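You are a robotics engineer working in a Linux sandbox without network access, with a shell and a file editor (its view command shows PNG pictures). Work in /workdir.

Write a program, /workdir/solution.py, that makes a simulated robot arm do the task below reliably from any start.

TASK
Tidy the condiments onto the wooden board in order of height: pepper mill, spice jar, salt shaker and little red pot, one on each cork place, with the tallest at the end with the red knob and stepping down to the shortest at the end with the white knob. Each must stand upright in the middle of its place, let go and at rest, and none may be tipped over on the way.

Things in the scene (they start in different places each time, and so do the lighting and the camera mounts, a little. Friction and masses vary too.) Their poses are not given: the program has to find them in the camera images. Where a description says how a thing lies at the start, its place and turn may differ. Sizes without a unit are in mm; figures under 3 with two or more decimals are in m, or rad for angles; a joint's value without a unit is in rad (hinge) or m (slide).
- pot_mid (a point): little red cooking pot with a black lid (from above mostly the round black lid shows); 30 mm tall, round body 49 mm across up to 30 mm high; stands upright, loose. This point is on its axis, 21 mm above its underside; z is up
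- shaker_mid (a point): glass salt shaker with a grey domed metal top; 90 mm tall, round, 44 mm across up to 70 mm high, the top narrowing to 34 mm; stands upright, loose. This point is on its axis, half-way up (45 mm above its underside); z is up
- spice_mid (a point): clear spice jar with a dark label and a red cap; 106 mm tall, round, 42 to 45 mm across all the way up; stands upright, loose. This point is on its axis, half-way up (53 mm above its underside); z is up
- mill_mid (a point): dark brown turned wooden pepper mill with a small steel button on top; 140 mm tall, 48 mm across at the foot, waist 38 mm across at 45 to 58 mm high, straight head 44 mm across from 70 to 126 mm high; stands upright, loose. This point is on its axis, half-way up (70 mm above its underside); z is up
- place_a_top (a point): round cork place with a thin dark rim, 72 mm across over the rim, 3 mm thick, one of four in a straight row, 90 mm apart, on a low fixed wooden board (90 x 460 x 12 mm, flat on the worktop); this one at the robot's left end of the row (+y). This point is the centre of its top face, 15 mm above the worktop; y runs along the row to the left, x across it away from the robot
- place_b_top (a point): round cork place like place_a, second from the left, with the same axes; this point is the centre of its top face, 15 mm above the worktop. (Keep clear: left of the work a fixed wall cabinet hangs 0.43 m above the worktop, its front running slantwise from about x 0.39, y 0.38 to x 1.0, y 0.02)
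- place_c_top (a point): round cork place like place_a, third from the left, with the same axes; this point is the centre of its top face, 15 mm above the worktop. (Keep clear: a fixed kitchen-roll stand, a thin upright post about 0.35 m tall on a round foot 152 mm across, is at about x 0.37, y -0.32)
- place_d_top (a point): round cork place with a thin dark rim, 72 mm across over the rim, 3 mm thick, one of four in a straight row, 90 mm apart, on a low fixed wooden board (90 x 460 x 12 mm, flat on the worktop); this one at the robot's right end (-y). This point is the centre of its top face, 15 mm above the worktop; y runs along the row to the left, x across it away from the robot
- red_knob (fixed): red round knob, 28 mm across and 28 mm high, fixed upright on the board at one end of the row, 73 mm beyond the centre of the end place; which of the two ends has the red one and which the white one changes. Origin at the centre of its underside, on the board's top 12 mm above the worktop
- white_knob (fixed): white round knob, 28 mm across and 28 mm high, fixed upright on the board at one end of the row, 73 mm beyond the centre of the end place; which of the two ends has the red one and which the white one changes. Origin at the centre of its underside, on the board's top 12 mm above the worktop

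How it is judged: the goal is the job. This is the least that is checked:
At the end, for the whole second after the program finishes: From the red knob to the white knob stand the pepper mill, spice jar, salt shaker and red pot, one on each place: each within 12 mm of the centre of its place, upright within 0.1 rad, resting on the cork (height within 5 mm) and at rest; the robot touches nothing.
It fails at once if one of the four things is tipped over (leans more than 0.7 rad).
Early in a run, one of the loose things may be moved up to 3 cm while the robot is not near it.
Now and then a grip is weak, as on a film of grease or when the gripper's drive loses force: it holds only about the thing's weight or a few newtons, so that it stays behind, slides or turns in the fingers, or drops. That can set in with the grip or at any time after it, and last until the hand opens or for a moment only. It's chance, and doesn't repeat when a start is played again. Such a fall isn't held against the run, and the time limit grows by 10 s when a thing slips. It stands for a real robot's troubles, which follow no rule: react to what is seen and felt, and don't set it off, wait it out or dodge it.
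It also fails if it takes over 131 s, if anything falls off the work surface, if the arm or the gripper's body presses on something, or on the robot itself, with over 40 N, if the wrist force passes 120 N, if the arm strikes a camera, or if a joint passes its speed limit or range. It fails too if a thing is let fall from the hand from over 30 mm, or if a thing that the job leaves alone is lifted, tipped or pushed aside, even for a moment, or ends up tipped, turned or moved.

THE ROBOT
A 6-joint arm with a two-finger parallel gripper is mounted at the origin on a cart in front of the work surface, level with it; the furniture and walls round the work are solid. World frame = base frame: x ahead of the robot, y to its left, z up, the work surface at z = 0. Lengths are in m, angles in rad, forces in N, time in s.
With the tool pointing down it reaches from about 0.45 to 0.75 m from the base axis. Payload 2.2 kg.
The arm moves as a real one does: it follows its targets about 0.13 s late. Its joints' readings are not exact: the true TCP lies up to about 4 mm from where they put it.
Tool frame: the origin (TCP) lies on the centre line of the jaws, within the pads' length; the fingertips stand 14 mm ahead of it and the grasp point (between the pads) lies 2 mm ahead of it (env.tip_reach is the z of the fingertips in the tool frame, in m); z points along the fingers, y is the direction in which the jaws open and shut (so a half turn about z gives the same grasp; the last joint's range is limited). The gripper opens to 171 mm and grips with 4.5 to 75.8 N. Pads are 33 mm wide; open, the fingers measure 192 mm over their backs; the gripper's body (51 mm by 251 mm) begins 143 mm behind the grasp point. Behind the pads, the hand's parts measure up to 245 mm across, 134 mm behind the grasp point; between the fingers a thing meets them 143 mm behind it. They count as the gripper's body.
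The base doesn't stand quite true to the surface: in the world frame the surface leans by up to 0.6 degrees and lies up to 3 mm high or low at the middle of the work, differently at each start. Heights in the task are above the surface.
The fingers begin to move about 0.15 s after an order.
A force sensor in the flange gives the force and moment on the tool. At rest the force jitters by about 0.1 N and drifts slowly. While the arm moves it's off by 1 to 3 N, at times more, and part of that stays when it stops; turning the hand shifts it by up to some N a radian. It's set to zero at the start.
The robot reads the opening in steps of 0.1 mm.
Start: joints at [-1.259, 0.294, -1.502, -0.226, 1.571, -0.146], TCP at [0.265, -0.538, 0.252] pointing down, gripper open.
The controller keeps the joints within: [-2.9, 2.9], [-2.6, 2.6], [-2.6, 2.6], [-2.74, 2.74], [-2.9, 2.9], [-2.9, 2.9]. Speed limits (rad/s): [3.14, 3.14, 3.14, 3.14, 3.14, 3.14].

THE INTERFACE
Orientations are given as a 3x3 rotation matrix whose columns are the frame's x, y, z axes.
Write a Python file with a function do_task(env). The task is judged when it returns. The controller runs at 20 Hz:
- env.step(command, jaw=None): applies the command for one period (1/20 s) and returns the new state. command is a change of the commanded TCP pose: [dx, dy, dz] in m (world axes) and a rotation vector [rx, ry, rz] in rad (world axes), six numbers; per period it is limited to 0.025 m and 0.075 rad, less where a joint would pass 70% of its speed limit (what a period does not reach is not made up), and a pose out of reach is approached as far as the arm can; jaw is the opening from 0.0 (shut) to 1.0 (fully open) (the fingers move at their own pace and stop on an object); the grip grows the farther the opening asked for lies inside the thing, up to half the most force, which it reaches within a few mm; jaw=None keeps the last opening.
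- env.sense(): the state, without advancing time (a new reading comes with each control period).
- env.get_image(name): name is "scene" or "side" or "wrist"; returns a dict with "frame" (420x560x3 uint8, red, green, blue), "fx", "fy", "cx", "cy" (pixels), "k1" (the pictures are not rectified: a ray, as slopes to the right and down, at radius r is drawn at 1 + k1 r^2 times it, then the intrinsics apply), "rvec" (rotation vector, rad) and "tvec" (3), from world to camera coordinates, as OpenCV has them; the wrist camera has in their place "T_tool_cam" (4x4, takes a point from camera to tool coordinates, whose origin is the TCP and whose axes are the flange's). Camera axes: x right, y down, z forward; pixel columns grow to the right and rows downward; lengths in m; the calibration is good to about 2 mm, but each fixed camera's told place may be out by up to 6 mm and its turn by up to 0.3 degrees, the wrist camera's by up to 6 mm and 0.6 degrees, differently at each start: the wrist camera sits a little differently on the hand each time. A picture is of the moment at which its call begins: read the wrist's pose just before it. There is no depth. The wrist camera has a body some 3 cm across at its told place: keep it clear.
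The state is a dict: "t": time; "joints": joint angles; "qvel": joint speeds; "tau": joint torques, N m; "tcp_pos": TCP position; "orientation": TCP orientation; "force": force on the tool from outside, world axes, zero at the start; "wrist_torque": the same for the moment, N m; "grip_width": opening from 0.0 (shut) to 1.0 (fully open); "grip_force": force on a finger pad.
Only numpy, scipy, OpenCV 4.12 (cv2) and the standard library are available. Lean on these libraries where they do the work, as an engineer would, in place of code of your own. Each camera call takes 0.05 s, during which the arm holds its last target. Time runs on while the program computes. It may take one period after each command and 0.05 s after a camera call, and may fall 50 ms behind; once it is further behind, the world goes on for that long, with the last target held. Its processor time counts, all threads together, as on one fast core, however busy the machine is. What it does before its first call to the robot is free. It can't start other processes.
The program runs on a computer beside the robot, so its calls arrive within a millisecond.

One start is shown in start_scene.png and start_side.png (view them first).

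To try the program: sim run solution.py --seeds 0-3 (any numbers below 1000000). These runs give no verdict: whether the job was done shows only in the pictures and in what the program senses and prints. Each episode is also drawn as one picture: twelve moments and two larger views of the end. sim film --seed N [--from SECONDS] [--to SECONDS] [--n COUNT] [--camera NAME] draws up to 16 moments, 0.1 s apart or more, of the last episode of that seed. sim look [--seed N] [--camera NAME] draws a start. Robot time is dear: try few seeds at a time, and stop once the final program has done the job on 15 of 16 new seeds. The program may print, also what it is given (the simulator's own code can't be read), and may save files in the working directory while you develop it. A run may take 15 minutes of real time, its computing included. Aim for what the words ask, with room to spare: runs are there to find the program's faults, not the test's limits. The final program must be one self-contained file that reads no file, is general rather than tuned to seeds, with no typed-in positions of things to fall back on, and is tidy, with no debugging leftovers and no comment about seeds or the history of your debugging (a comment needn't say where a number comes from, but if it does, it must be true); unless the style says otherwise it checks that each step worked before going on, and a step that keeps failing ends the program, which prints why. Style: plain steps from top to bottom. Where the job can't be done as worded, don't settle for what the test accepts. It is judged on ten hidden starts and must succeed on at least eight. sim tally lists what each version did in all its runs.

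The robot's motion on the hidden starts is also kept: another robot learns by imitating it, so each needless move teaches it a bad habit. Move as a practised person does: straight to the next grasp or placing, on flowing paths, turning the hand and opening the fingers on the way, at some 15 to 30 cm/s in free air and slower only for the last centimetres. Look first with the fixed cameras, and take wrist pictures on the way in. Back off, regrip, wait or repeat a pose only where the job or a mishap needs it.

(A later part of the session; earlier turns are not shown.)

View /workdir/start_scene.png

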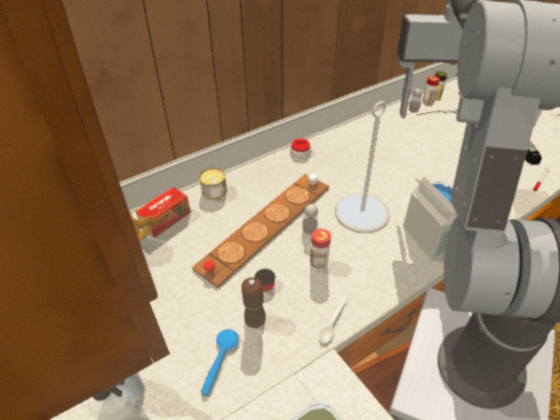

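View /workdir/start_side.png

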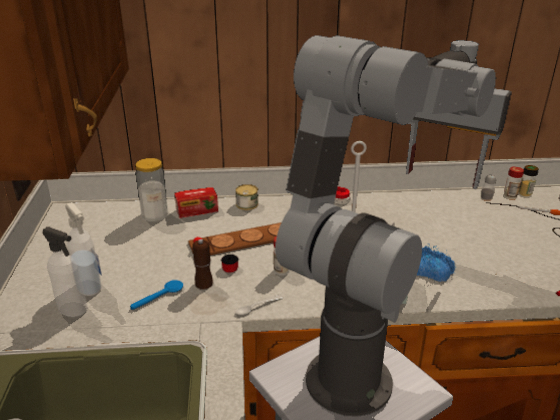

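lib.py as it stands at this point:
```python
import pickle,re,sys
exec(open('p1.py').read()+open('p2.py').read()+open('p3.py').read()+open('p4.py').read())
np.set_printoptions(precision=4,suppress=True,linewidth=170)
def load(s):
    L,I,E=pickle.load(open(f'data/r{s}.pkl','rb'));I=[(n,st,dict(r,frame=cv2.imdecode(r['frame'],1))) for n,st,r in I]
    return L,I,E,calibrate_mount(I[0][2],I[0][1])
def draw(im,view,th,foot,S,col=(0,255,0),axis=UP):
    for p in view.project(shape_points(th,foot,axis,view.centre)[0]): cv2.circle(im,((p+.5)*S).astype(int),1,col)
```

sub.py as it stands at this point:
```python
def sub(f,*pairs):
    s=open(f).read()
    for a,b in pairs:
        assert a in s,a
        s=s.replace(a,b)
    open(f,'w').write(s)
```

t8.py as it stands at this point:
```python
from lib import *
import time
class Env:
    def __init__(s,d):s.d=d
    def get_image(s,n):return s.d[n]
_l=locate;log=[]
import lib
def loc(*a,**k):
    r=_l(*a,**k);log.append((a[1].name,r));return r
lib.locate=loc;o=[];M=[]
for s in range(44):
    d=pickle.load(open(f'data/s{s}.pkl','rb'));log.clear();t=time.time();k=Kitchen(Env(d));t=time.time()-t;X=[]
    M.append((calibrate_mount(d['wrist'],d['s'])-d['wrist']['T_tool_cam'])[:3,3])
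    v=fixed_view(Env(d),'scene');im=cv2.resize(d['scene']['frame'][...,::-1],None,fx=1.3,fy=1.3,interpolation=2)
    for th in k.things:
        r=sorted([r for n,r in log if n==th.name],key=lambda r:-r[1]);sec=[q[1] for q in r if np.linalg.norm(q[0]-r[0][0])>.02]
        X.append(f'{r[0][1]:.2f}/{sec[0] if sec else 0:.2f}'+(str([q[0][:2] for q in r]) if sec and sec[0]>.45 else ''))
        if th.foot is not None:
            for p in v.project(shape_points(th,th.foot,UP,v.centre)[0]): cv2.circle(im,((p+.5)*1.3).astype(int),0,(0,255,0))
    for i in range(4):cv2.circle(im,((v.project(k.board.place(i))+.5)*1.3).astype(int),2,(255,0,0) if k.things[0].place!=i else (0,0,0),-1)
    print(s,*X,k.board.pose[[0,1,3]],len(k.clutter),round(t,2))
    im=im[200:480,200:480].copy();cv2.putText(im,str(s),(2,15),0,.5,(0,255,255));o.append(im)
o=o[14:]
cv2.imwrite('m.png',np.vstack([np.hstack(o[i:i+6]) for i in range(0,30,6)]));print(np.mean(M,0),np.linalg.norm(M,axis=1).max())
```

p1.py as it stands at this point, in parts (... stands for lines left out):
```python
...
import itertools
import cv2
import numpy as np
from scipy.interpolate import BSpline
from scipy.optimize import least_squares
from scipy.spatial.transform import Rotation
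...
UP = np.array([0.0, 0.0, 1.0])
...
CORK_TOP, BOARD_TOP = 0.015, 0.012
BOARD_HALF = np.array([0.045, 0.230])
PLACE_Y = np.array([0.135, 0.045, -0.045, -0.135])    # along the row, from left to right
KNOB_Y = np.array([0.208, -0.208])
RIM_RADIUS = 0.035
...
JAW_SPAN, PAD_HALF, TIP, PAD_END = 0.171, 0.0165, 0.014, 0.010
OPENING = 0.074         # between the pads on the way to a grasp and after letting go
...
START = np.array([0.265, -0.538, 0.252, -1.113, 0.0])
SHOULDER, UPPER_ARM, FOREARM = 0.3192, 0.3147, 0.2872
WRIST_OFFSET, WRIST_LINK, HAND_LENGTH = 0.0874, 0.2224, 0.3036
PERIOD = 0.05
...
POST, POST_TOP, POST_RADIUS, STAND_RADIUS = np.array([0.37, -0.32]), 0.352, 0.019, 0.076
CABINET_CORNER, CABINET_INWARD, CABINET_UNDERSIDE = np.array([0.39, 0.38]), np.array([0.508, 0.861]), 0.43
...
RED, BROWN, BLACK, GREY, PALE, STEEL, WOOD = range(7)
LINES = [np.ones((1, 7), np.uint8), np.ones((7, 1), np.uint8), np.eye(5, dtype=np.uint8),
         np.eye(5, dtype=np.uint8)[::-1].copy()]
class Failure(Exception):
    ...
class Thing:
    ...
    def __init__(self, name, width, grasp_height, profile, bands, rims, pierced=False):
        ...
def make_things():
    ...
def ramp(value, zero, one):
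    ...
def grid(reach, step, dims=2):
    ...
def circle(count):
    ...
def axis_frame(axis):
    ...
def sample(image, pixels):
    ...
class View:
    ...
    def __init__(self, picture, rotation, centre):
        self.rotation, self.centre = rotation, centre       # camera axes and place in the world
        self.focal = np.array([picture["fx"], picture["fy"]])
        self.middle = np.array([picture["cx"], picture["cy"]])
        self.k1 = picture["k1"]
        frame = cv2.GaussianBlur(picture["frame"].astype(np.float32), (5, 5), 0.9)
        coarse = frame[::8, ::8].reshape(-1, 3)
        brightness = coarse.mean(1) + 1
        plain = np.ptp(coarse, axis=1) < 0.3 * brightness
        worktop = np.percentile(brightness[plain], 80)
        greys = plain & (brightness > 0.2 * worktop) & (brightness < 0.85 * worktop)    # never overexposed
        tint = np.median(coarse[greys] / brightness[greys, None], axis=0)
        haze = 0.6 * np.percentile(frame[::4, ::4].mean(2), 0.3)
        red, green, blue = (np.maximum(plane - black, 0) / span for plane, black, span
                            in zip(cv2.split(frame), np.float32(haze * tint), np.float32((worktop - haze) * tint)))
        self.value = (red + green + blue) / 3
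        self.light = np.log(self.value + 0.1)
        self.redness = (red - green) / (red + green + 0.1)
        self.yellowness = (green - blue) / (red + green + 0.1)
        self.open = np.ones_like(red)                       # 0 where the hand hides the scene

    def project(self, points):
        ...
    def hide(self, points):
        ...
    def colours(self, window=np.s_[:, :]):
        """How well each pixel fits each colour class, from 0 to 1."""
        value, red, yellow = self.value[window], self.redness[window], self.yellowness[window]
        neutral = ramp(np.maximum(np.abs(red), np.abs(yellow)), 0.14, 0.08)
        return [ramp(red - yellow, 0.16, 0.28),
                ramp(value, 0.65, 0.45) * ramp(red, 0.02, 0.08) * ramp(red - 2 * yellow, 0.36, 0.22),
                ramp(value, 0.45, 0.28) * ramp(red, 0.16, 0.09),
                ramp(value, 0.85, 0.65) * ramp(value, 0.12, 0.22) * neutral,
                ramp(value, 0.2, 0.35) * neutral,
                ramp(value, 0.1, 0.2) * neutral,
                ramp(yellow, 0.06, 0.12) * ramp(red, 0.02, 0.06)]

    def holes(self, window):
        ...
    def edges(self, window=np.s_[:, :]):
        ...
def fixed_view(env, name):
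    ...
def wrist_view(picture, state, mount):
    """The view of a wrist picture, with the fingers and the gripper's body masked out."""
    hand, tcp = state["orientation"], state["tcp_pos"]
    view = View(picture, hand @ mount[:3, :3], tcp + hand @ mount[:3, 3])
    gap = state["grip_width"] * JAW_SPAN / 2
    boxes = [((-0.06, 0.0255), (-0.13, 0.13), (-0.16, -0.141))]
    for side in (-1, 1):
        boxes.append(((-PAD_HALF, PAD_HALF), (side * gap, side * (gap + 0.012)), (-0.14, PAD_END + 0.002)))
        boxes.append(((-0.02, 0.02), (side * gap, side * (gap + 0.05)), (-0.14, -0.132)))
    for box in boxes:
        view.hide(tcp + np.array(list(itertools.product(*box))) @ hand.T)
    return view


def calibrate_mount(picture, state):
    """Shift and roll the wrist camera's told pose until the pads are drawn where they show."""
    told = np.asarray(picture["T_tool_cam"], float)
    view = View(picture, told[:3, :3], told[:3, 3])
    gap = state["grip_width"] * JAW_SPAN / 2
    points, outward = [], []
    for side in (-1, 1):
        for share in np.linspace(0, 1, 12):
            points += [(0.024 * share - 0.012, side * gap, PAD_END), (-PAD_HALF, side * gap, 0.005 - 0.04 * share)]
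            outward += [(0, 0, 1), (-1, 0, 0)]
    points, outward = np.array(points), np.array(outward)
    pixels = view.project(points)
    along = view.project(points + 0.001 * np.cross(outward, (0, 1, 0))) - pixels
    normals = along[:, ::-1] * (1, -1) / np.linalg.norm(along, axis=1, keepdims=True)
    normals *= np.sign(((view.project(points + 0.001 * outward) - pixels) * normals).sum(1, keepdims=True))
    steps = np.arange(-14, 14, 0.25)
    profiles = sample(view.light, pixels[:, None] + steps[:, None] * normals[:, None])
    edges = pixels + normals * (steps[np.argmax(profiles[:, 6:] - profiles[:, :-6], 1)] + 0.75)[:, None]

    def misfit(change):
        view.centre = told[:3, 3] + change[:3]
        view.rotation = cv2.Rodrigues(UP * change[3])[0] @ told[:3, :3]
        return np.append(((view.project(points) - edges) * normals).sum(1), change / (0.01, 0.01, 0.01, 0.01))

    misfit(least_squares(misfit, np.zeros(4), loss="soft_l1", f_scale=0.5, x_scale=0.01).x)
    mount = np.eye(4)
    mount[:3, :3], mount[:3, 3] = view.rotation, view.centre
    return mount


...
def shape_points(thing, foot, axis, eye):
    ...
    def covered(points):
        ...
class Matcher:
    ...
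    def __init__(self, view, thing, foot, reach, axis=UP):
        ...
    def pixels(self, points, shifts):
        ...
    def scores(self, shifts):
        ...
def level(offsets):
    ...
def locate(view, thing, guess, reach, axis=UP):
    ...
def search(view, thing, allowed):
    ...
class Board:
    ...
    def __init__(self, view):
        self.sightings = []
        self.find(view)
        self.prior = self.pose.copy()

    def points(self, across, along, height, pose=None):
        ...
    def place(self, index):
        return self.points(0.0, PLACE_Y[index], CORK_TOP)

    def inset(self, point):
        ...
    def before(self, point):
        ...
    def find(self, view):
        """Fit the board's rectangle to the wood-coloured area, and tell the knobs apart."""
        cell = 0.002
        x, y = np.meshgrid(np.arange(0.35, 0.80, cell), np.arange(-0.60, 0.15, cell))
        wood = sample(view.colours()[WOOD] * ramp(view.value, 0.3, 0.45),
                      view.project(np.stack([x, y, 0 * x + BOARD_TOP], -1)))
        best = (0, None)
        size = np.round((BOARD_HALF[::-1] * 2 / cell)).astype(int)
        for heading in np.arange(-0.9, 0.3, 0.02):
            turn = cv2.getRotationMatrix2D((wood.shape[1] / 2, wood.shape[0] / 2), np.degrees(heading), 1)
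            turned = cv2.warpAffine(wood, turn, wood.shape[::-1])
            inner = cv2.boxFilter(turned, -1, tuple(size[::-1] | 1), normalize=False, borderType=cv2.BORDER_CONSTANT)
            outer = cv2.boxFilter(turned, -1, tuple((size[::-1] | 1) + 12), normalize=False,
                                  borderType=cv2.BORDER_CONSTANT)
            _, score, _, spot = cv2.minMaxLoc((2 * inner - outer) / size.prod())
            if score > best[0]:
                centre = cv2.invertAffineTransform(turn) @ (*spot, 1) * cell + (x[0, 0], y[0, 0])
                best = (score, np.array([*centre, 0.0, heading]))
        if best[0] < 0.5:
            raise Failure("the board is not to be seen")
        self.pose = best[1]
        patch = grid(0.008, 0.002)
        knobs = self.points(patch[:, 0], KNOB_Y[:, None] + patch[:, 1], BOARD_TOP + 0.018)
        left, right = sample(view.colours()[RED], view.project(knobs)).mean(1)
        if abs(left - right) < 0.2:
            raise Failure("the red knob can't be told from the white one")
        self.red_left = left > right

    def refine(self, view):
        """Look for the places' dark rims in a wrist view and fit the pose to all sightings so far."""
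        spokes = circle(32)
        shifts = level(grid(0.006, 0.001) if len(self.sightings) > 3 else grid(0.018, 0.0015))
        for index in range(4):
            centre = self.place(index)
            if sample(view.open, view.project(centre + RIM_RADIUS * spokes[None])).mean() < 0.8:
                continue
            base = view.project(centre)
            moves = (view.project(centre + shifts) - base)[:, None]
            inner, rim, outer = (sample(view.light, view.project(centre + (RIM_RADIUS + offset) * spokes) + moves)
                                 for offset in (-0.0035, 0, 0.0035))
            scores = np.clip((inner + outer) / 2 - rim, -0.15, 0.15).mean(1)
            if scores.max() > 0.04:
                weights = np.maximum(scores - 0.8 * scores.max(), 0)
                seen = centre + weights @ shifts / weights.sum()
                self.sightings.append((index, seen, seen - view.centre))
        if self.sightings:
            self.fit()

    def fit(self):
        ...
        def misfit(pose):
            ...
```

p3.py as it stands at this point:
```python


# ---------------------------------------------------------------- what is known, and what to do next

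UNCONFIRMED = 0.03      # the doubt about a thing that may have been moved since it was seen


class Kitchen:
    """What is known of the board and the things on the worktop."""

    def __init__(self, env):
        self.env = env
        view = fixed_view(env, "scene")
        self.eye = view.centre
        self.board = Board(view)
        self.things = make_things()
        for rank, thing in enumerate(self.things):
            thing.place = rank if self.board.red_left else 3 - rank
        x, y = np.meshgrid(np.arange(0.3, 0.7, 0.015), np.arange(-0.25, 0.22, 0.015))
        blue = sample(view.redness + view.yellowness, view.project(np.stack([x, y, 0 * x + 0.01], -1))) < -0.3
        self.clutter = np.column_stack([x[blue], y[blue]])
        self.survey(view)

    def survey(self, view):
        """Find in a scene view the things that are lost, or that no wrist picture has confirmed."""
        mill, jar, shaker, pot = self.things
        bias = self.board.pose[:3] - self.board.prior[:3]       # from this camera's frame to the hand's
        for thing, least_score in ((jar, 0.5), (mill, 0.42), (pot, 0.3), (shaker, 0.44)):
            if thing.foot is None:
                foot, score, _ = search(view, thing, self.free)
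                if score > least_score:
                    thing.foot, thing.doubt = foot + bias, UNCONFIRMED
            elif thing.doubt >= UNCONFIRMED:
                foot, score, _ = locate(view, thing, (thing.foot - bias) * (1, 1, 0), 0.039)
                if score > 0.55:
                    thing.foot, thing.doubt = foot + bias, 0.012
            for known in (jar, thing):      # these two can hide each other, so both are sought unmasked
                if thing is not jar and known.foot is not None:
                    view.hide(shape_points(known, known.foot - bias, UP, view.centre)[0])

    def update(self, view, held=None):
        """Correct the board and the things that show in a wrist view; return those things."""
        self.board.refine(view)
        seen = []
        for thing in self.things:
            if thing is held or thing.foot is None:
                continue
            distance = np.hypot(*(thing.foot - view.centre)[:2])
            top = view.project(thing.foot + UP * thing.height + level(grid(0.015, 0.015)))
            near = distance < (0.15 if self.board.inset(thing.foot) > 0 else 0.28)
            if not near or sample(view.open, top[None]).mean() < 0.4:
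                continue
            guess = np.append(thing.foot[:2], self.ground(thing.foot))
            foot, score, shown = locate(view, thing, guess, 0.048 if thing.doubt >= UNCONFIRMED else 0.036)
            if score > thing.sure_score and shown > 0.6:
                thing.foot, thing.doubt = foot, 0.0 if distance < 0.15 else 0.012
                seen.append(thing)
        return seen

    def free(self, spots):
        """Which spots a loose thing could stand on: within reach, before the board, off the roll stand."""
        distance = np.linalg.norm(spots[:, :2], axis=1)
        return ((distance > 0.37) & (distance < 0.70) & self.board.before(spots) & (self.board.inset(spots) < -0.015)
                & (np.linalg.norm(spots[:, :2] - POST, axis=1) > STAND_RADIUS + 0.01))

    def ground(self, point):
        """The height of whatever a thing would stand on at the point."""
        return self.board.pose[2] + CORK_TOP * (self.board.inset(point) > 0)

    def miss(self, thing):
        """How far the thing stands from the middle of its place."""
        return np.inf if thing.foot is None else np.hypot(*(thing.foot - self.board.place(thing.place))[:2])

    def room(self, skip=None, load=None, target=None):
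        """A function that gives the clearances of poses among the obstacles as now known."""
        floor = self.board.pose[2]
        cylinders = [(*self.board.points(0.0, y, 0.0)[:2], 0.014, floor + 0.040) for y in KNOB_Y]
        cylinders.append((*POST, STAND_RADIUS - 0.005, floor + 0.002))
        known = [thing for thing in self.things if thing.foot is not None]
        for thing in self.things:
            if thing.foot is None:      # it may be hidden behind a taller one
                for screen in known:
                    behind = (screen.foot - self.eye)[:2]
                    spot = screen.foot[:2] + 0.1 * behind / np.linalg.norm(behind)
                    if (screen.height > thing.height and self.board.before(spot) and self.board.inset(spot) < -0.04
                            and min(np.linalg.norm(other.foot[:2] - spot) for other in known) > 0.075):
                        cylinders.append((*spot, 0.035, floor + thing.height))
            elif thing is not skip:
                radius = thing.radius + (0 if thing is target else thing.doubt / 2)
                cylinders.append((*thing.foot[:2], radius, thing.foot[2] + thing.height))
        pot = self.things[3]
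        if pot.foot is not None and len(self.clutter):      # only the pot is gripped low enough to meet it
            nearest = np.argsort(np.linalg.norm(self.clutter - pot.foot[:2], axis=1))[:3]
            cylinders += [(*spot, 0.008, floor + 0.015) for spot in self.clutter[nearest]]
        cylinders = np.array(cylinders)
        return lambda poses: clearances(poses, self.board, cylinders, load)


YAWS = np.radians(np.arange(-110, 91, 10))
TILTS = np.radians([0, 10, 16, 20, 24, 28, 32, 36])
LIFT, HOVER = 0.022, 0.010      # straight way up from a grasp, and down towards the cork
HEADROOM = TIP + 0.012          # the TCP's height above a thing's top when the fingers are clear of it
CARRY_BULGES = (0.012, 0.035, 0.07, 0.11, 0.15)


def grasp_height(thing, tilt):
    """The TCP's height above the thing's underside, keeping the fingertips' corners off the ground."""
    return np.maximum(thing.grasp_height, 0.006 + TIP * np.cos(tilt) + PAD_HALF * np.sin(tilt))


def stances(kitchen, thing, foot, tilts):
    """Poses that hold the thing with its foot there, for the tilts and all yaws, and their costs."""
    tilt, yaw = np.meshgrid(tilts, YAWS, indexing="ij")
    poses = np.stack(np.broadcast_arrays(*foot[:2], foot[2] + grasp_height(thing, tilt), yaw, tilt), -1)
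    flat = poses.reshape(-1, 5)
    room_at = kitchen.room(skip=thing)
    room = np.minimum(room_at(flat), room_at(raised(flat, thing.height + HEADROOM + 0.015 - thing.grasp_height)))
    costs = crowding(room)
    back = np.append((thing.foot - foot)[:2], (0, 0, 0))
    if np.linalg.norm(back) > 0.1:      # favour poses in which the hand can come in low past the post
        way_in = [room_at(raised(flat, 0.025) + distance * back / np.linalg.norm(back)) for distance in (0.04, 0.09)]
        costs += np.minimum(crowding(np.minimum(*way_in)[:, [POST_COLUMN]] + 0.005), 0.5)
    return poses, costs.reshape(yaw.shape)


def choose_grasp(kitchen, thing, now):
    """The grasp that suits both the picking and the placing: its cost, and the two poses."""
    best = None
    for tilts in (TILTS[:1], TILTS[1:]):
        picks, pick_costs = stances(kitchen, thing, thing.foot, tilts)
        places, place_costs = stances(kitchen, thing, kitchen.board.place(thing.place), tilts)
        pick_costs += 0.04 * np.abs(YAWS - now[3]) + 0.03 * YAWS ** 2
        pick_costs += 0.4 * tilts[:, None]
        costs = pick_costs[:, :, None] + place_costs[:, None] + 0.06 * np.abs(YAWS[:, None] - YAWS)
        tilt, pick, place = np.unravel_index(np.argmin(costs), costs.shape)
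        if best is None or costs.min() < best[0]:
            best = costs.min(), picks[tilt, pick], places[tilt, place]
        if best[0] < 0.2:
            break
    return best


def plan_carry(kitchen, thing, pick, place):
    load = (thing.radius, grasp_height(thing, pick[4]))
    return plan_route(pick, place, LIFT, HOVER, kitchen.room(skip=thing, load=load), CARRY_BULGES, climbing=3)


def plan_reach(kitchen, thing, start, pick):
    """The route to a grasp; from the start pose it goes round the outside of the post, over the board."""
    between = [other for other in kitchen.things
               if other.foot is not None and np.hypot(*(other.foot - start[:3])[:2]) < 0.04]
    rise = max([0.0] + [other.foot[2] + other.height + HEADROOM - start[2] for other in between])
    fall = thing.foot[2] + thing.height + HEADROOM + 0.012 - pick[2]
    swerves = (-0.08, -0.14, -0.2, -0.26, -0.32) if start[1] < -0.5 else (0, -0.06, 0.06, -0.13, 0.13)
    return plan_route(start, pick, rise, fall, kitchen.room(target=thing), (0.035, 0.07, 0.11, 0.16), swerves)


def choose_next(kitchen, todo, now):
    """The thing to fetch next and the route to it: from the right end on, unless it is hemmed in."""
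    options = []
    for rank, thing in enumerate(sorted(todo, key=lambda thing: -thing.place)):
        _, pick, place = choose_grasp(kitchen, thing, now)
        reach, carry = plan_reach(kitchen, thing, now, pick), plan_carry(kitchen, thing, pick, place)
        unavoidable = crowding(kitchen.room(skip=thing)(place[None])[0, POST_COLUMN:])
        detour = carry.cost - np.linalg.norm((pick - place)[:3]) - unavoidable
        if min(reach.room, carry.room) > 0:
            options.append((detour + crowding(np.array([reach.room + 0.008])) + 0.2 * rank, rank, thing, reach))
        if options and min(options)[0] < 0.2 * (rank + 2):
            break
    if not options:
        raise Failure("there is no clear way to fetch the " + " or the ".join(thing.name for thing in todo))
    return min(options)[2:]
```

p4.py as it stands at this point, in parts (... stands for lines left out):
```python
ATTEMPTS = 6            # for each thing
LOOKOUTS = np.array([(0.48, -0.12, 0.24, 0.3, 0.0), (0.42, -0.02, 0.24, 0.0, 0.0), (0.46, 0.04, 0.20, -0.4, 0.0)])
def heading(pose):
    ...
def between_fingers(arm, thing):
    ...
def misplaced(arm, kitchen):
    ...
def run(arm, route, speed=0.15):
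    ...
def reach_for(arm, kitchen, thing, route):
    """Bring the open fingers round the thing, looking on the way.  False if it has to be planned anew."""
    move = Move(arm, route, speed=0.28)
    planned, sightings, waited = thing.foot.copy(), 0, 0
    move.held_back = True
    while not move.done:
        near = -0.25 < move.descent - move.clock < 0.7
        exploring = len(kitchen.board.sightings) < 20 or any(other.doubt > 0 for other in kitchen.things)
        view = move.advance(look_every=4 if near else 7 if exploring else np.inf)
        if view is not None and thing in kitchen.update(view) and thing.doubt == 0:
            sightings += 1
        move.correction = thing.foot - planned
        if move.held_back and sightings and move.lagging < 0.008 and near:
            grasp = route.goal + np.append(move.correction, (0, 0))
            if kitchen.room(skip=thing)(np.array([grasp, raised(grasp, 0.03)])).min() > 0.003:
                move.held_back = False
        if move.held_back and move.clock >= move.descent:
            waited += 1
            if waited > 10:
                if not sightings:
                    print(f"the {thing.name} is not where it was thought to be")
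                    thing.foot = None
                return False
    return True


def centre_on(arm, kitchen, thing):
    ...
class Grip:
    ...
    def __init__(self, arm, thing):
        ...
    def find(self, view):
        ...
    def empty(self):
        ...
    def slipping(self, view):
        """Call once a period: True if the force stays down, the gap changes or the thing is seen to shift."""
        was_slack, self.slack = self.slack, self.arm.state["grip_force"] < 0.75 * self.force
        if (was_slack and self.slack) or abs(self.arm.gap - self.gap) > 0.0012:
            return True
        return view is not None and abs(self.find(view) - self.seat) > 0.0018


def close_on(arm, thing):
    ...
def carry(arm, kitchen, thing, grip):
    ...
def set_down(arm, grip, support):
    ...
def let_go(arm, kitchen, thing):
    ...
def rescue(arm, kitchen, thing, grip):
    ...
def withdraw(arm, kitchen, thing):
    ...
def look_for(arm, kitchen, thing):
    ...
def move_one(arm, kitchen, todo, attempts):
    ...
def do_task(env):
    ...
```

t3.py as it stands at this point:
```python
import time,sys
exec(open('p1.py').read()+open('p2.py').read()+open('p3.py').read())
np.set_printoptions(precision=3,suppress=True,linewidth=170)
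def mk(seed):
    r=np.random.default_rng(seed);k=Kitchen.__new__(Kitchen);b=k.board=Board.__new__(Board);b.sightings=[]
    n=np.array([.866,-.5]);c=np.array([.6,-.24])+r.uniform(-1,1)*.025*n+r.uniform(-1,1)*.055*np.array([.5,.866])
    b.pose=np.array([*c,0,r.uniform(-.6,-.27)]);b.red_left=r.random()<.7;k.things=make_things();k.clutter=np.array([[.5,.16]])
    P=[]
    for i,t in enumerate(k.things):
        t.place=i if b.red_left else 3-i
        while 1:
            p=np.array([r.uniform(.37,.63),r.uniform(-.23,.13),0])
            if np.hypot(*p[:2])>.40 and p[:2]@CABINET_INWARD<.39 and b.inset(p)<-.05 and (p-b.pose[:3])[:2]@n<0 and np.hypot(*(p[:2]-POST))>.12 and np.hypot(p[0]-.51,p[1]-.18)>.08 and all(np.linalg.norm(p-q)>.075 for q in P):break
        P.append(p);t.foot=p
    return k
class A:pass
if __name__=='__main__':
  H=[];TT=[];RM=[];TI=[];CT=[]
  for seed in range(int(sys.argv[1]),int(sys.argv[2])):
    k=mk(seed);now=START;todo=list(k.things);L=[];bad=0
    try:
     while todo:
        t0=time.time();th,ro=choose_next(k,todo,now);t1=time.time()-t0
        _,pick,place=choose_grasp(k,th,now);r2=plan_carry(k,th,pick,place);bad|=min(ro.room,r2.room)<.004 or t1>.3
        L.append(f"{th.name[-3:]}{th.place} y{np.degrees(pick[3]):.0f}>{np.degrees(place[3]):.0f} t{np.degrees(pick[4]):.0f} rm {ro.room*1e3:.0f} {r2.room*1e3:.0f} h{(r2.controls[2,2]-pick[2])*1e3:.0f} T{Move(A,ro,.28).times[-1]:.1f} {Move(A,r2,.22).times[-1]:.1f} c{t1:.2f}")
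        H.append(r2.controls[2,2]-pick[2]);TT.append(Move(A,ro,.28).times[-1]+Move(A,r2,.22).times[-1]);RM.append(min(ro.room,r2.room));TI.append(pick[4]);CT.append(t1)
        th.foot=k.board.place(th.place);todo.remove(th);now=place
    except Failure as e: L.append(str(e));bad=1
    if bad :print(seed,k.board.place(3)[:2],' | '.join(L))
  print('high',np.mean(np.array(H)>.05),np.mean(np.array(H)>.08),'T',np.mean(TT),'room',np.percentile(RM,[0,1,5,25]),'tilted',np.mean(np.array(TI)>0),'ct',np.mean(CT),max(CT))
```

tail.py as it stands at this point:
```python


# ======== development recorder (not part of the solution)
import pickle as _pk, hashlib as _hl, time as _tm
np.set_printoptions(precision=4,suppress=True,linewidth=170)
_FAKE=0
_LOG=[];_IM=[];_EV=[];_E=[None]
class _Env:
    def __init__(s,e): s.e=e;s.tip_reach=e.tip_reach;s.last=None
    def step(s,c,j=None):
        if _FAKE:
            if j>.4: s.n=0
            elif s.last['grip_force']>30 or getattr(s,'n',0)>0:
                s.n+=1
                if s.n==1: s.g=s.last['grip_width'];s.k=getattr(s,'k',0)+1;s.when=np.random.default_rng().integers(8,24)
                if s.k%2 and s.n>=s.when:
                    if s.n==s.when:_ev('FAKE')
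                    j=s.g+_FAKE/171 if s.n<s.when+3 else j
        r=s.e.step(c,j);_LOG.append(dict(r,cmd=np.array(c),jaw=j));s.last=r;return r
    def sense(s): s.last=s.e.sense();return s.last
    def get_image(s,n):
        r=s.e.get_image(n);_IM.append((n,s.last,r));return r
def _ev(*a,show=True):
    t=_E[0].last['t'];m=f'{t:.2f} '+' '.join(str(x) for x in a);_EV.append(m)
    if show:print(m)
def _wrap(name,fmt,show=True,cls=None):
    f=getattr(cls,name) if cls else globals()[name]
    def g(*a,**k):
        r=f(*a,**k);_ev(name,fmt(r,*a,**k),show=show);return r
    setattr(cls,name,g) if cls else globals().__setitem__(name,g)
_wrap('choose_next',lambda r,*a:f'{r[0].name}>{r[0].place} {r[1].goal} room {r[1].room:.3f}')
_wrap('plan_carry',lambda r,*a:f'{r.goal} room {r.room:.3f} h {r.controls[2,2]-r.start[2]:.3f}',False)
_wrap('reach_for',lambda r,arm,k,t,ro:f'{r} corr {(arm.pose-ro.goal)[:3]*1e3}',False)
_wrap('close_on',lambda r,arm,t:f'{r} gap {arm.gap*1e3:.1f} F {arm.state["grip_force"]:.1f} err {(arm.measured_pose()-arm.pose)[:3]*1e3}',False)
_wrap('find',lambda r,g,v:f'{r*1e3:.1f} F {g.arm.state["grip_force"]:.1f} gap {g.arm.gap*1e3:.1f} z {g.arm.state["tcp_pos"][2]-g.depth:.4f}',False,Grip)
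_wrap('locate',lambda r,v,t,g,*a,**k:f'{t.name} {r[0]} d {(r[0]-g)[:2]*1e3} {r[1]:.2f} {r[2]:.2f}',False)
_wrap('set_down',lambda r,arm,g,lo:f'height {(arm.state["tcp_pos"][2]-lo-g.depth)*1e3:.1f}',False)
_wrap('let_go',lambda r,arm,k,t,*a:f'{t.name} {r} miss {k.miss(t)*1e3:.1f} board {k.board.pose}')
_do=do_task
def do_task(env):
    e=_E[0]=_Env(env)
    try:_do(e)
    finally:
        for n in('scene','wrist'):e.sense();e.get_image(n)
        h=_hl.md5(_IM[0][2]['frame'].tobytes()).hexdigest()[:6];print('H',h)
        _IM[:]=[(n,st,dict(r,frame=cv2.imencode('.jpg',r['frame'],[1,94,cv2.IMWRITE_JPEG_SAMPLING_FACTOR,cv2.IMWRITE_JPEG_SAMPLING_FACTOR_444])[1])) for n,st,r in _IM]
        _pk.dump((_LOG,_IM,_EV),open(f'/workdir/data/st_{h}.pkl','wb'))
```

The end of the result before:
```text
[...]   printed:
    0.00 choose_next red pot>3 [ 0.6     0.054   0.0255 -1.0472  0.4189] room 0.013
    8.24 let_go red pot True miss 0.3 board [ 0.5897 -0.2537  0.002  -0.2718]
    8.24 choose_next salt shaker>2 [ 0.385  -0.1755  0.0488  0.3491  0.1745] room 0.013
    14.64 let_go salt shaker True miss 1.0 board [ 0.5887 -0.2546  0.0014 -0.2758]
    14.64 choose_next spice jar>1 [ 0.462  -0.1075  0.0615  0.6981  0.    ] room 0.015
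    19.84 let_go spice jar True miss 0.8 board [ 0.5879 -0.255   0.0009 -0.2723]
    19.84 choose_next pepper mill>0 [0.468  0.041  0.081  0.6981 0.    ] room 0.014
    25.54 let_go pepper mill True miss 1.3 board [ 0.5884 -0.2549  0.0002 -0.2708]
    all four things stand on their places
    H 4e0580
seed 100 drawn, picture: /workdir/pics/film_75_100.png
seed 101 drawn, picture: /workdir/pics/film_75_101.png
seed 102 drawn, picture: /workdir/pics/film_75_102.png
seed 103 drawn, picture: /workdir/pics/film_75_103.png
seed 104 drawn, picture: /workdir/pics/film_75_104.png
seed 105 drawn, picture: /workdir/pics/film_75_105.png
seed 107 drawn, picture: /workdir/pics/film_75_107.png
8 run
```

```bash
cd /workdir; export OMP_NUM_THREADS=1; grep pot data/r103.txt | awk '$1>0 && $1<13.6'; grep pot data/r104.txt | tail -5;  tail -12 data/r100.txt; awk '$1>17.3 && $1<19.3' data/r101.txt | grep -v locate; python3 - <<'E'
from lib import *
o=[]
L,I,E,m=load(106);o.append(I[1][2]['frame'])
p=I[1][2];v=View(p,np.eye(3),np.zeros(3));o.append(cv2.merge([np.uint8(255*x) for x in(v.colours()[WOOD],ramp(v.value,.3,.45),v.colours()[RED])]))
for s,t in((103,3.3),(103,11.26),(104,24.07),(100,24.19)):
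    L,I,E,m=load(s);n,st,p=min([i for i in I[2:] if i[0]=='wrist'],key=lambda i:abs(i[1]['t']-t));o.append(p['frame'])
cv2.imwrite('m.png',np.vstack([np.hstack(o[i:i+3]) for i in(0,3)])[...,::-1])
for s,a,b in((101,17.7,19),(101,24.8,25.5)):
    print([(round(l['grip_force'],1),round(l['grip_width']*171,1)) for l in load(s)[0] if a<l['t']<b])
E
```

View /workdir/m.png

```text
2.86 locate red pot [ 0.519   0.0445 -0.0006] d [ 0. 12.] 0.34 0.58
3.11 locate red pot [ 0.535   0.0655 -0.0006] d [16. 33.] 0.43 0.92
3.36 locate red pot [ 0.535   0.0645 -0.0006] d [16. 32.] 0.63 0.96
3.61 locate red pot [ 0.5355  0.064  -0.0006] d [ 0.5 -0.5] 0.79 0.91
3.86 locate red pot [ 0.5355  0.064  -0.0006] d [0. 0.] 0.87 1.00
4.11 locate red pot [ 0.5355  0.0635 -0.0006] d [ 0.  -0.5] 0.85 1.00
5.51 locate red pot [0.535 0.064 0.   ] d [-3.  2.] 1.03 1.00
5.51 locate red pot [0.535 0.064 0.   ] d [-7. -2.] 1.03 1.00
5.51 locate red pot [ 0.458 -0.14   0.   ] d [-8.  2.] 0.26 1.00
5.51 locate red pot [ 0.614  -0.1015  0.0144] d [-16.  30.] 0.12 0.88
5.51 locate red pot [ 0.5539 -0.1709  0.0144] d [-43.5  44.5] 0.01 0.43
5.51 locate red pot [ 0.5169 -0.3472  0.0144] d [-48. -48.] 0.00 0.00
5.51 locate red pot [ 0.4843 -0.4311  0.0144] d [-48. -48.] 0.00 0.00
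5.51 choose_next red pot>3 [ 0.535   0.064   0.0255 -1.0472  0.4189] room 0.013
5.96 locate red pot [ 0.535   0.064  -0.0006] d [0. 0.] 1.02 1.00
6.21 locate red pot [ 0.536   0.063  -0.0006] d [ 1. -1.] 0.58 1.00
6.46 locate red pot [ 0.5355  0.0635 -0.0006] d [-0.5  0.5] 0.68 1.00
6.71 locate red pot [ 0.5355  0.0635 -0.0006] d [0. 0.] 0.86 1.00
7.11 locate red pot [ 0.5355  0.0635 -0.0006] d [0. 0.] 0.99 1.00
11.26 let_go red pot False miss 0.9 board [ 0.5822 -0.2588 -0.0018 -0.3676]
13.51 locate red pot [ 0.468  -0.3735  0.    ] d [-2.   0.5] 0.15 0.69
13.51 locate red pot [ 0.4415 -0.38    0.    ] d [ 3.5 -2. ] 0.11 0.34
13.51 locate red pot [ 0.5075 -0.2715  0.    ] d [-2.5 -1.5] 0.08 0.68
13.51 locate red pot [ 0.5827 -0.1809  0.0131] d [-48. -48.] 0.06 0.00
13.51 locate red pot [ 0.5803 -0.2589  0.0131] d [-18. -42.] 0.08 0.13
13.51 locate red pot [ 0.5545 -0.3134  0.0131] d [-11.5 -12.5] 0.14 0.58
13.51 locate red pot [ 0.5346 -0.3849  0.0131] d [1. 0.] 0.80 1.00
27.00 locate red pot [ 0.4175 -0.242   0.    ] d [-0.5  0. ] 0.10 0.22
27.00 locate red pot [ 0.6883 -0.0515  0.0136] d [1.5 1. ] 0.67 0.89
27.00 locate red pot [ 0.6608 -0.1326  0.0136] d [8.5 3. ] 0.21 1.00
27.00 locate red pot [ 0.6357 -0.2402  0.0136] d [ 18.  -21.5] 0.31 1.00
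27.00 locate red pot [ 0.5831 -0.2988  0.0136] d [0. 3.] 0.16 1.00
22.04 find -1.2 F 37.9 gap 46.5 z 0.0275
22.24 find -1.1 F 37.9 gap 46.5 z 0.0385
22.44 find -1.1 F 37.9 gap 46.5 z 0.0394
22.64 find -1.1 F 37.9 gap 46.5 z 0.0394
22.84 find -1.1 F 37.9 gap 46.5 z 0.0390
23.04 find -1.4 F 37.9 gap 46.5 z 0.0376
23.24 find -1.3 F 37.9 gap 46.5 z 0.0306
23.84 set_down height -1.0
24.19 locate red pot [ 0.6546 -0.0978  0.0162] d [ 0.  -0.5] 0.64 1.00
24.19 let_go red pot True miss 1.0 board [ 0.5929 -0.2183  0.0012 -0.4668]
24.44 locate red pot [ 0.6536 -0.0983  0.0162] d [-1.  -0.5] 0.61 1.00
24.69 locate red pot [ 0.6546 -0.0988  0.0162] d [ 1.  -0.5] 0.55 1.00
17.32 find 0.2 F 37.9 gap 43.7 z 0.0270
17.52 find 0.4 F 28.4 gap 43.8 z 0.0389
18.92 set_down height -4.4
19.22 let_go spice jar True miss 107.9 board [ 0.5839 -0.2122 -0.0008 -0.3125]
[(28.4, 43.8), (28.4, 43.8), (28.4, 43.8), (28.4, 43.8), (28.4, 43.8), (28.4, 43.8), (28.4, 43.8), (28.4, 43.8), (28.4, 43.8), (28.4, 43.8), (28.4, 43.8), (28.4, 43.8), (28.4, 43.8), (28.4, 43.8), (28.4, 43.8), (28.4, 43.8), (28.4, 43.8), (28.4, 43.8), (28.4, 43.8), (28.4, 43.8), (28.4, 43.8), (28.4, 43.8), (28.4, 43.8), (28.4, 43.8), (28.1, 43.4), (28.4, 43.4)]
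[(4.8, 43.4), (4.8, 43.4), (4.8, 43.4), (4.8, 43.4), (4.8, 43.4), (4.8, 43.4), (4.8, 43.4), (4.8, 43.4), (4.8, 43.4), (4.8, 43.4), (4.8, 43.4), (4.8, 43.4), (4.8, 43.4), (4.8, 43.4)]
```

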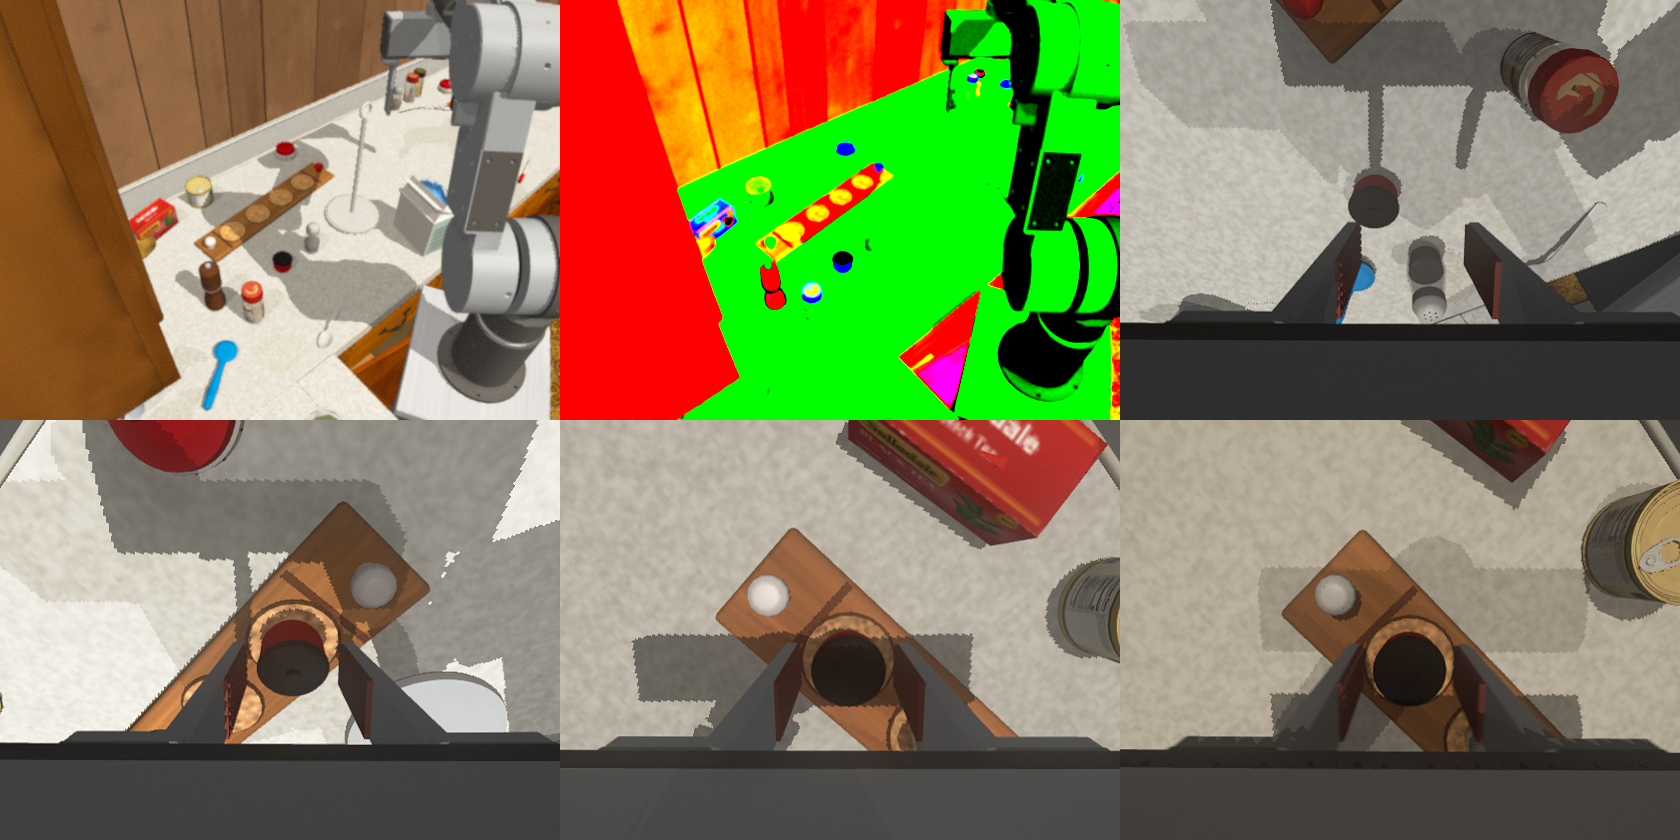

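```bash
cd /workdir; export OMP_NUM_THREADS=1; python3 - <<'E'
from sub import sub
s=open('p1.py').read()
a=s.index("    def refine(");
s=s[:a]+'''    @property
    def settled(self):
        return len(self.sightings) >= 20

    def refine(self, view, indices):
        """Look for the dark rims of these places in a wrist view.

        The first sightings fix the board's pose.  Later ones correct each place on its own, as the
        error of the joints' readings changes from pose to pose.
        """
        spokes = circle(32)
        shifts = level(grid(0.007, 0.001) if len(self.sightings) > 3 else grid(0.021, 0.0015))
        settled, count = self.settled, len(self.sightings)
        for index in indices:
            centre = self.place(index)
            if sample(view.open, view.project(centre + RIM_RADIUS * spokes[None])).mean() < 0.8:
                continue
            moves = (view.project(centre + shifts) - view.project(centre))[:, None]
            inner, rim, outer = (sample(view.light, view.project(centre + (RIM_RADIUS + offset) * spokes) + moves)
                                 for offset in (-0.0035, 0, 0.0035))
            scores = np.clip((inner + outer) / 2 - rim, -0.15, 0.15).mean(1)
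            if scores.max() > 0.07:
                weights = np.maximum(scores - 0.8 * scores.max(), 0)
                shift = weights @ shifts / weights.sum()
                self.sightings.append((index, centre + shift, centre + shift - view.centre))
                if settled:
                    self.corrections[index] += 0.5 * shift
        if not settled and len(self.sightings) > count:
            self.fit()

    def fit(self):
        """Fit the pose to the lines of sight to the places."""
        indices, seen, rays = map(np.array, zip(*self.sightings))

        def misfit(pose):
            miss = self.points(0.0, PLACE_Y[indices], CORK_TOP, pose) - seen
            miss = miss[:, :2] - rays[:, :2] * miss[:, 2:] / rays[:, 2:]
            return np.append(miss / 0.001, (pose - self.prior) / (0.01, 0.01, 0.003, 0.02))

        self.pose = least_squares(misfit, self.pose, loss="soft_l1", x_scale=0.01, max_nfev=8).x
'''
open('p1.py','w').write(s)
sub('p1.py',("        self.sightings = []\n","        self.sightings = []\n        self.corrections = np.zeros((4, 3))\n"),
("return self.points(0.0, PLACE_Y[index], CORK_TOP)","return self.points(0.0, PLACE_Y[index], CORK_TOP) + self.corrections[index]"),
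("view.colours()[WOOD] * ramp(view.value, 0.3, 0.45),\n                      view.project","colours[WOOD], view.project"),
("        cell = 0.002\n","        cell, colours = 0.002, view.colours()\n"),("view.colours()[RED]","colours[RED]"),
("ramp(red, 0.16, 0.09)","ramp(red, 0.24, 0.13)"),
("        self.open = np.ones_like(red)                       # 0 where the hand hides the scene\n","        self.open = np.ones_like(red)                       # 0 where masked out\n        self.tcp = None                                     # for a wrist view\n"),
("    gap = state[\"grip_width\"] * JAW_SPAN / 2\n    boxes","    view.tcp = tcp\n    gap = state[\"grip_width\"] * JAW_SPAN / 2\n    boxes"))
sub('p3.py',("        self.board.refine(view)\n","        self.board.refine(view, [thing.place for thing in self.things if self.miss(thing) > 0.04])\n"),
("np.hypot(*(thing.foot - view.centre)[:2])","np.hypot(*(thing.foot - view.tcp)[:2])"),
("near = distance < (0.15 if self.board.inset(thing.foot) > 0 else 0.28)","near = distance < (0.06 if self.board.inset(thing.foot) > 0 else 0.28)"),
("""            if score > thing.sure_score and shown > 0.6:
                thing.foot, thing.doubt = foot, 0.0 if distance < 0.15 else 0.012
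""","""            expected = thing.doubt < UNCONFIRMED and np.linalg.norm(foot - guess) < 0.005
            if score > thing.sure_score - 0.15 * expected and shown > 0.6:
                thing.foot, thing.doubt = foot, 0.0 if np.hypot(*(foot - view.tcp)[:2]) < 0.1 else 0.012
"""))
sub('p4.py',("len(kitchen.board.sightings) < 20 or","not kitchen.board.settled or"),("< 0.75 * self.force","< 0.5 * self.force"))
sub('t3.py',("b.sightings=[]","b.sightings=[];b.corrections=np.zeros((4,3))"))
sub('tail.py',("board {k.board.pose}","corr {k.board.corrections[t.place,:2]*1e3} z {k.board.pose[2]:.4f} n {len(k.board.sightings)}"))
E
python3 - <<'E'
from lib import *
import pickle
for s in(100,101,102,103,104,105,106,107):
    L,I,E,m=load(s);pickle.dump({'wrist':I[0][2],'s':I[0][1],'scene':I[1][2]},open(f'data/s{s-56}.pkl','wb'))
E
sed -i 's/range(44)/range(52)/; s/o=o\[14:\]/o=o[22:]/' t8.py
python3 t8.py >o8.txt; python3 -c "
import sys,re,numpy as np
A=np.array([[float(x) for p in re.findall(r'(\d\.\d\d)/(\d\.\d\d)',l) for x in p] for l in open('o8.txt') if '/' in l]);print(np.sort(A[:,::2],0)[:3],np.sort(A[:,1::2],0)[-3:])"; python3 bench.py 0 1 4 100 102 103 104 105 107
```

View /workdir/m.png

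```text
[[0.55 0.6  0.46 0.37]
 [0.56 0.6  0.47 0.4 ]
 [0.64 0.61 0.48 0.43]] [[0.36 0.42 0.5  0.23]
 [0.4  0.44 0.67 0.26]
 [0.53 0.44 0.68 0.26]]
pepper mill 61 score pct [0.81 0.82 0.91 0.99] other [0.19 0.28 0.3 ] err [1.1 1.6 2.1] worst [0.     7.3417] 
   seat 0.4 0.3 0.3 0.3 0.2 0.3 0.3 0.1 0.2
spice jar 48 score pct [0.61 0.7  0.76 0.84] other [0.27 0.36 0.43] err [1.  1.8 2.7] worst [103.       3.1083] 
   seat 0.7 0.2 0.4 0.3 0.2 0.3 0.3 0.4 0.3
salt shaker 67 score pct [0.47 0.61 0.83 1.07] other [0.41 0.55 0.58] err [1.1 2.5 5.6] worst [100.      14.3417] 
   seat 0.4 0.3 0.2 0.4 0.7 0.2 0.4 0.4 0.7
red pot 94 score pct [0.22 0.4  0.71 1.01] other [0.24 0.54 0.55] err [ 1.1  3.6 38.4] worst [100.      10.6417] 
   seat 0.2 0.2 0.2 0.2 0.3 0.4 0.1 0.2 0.1
```

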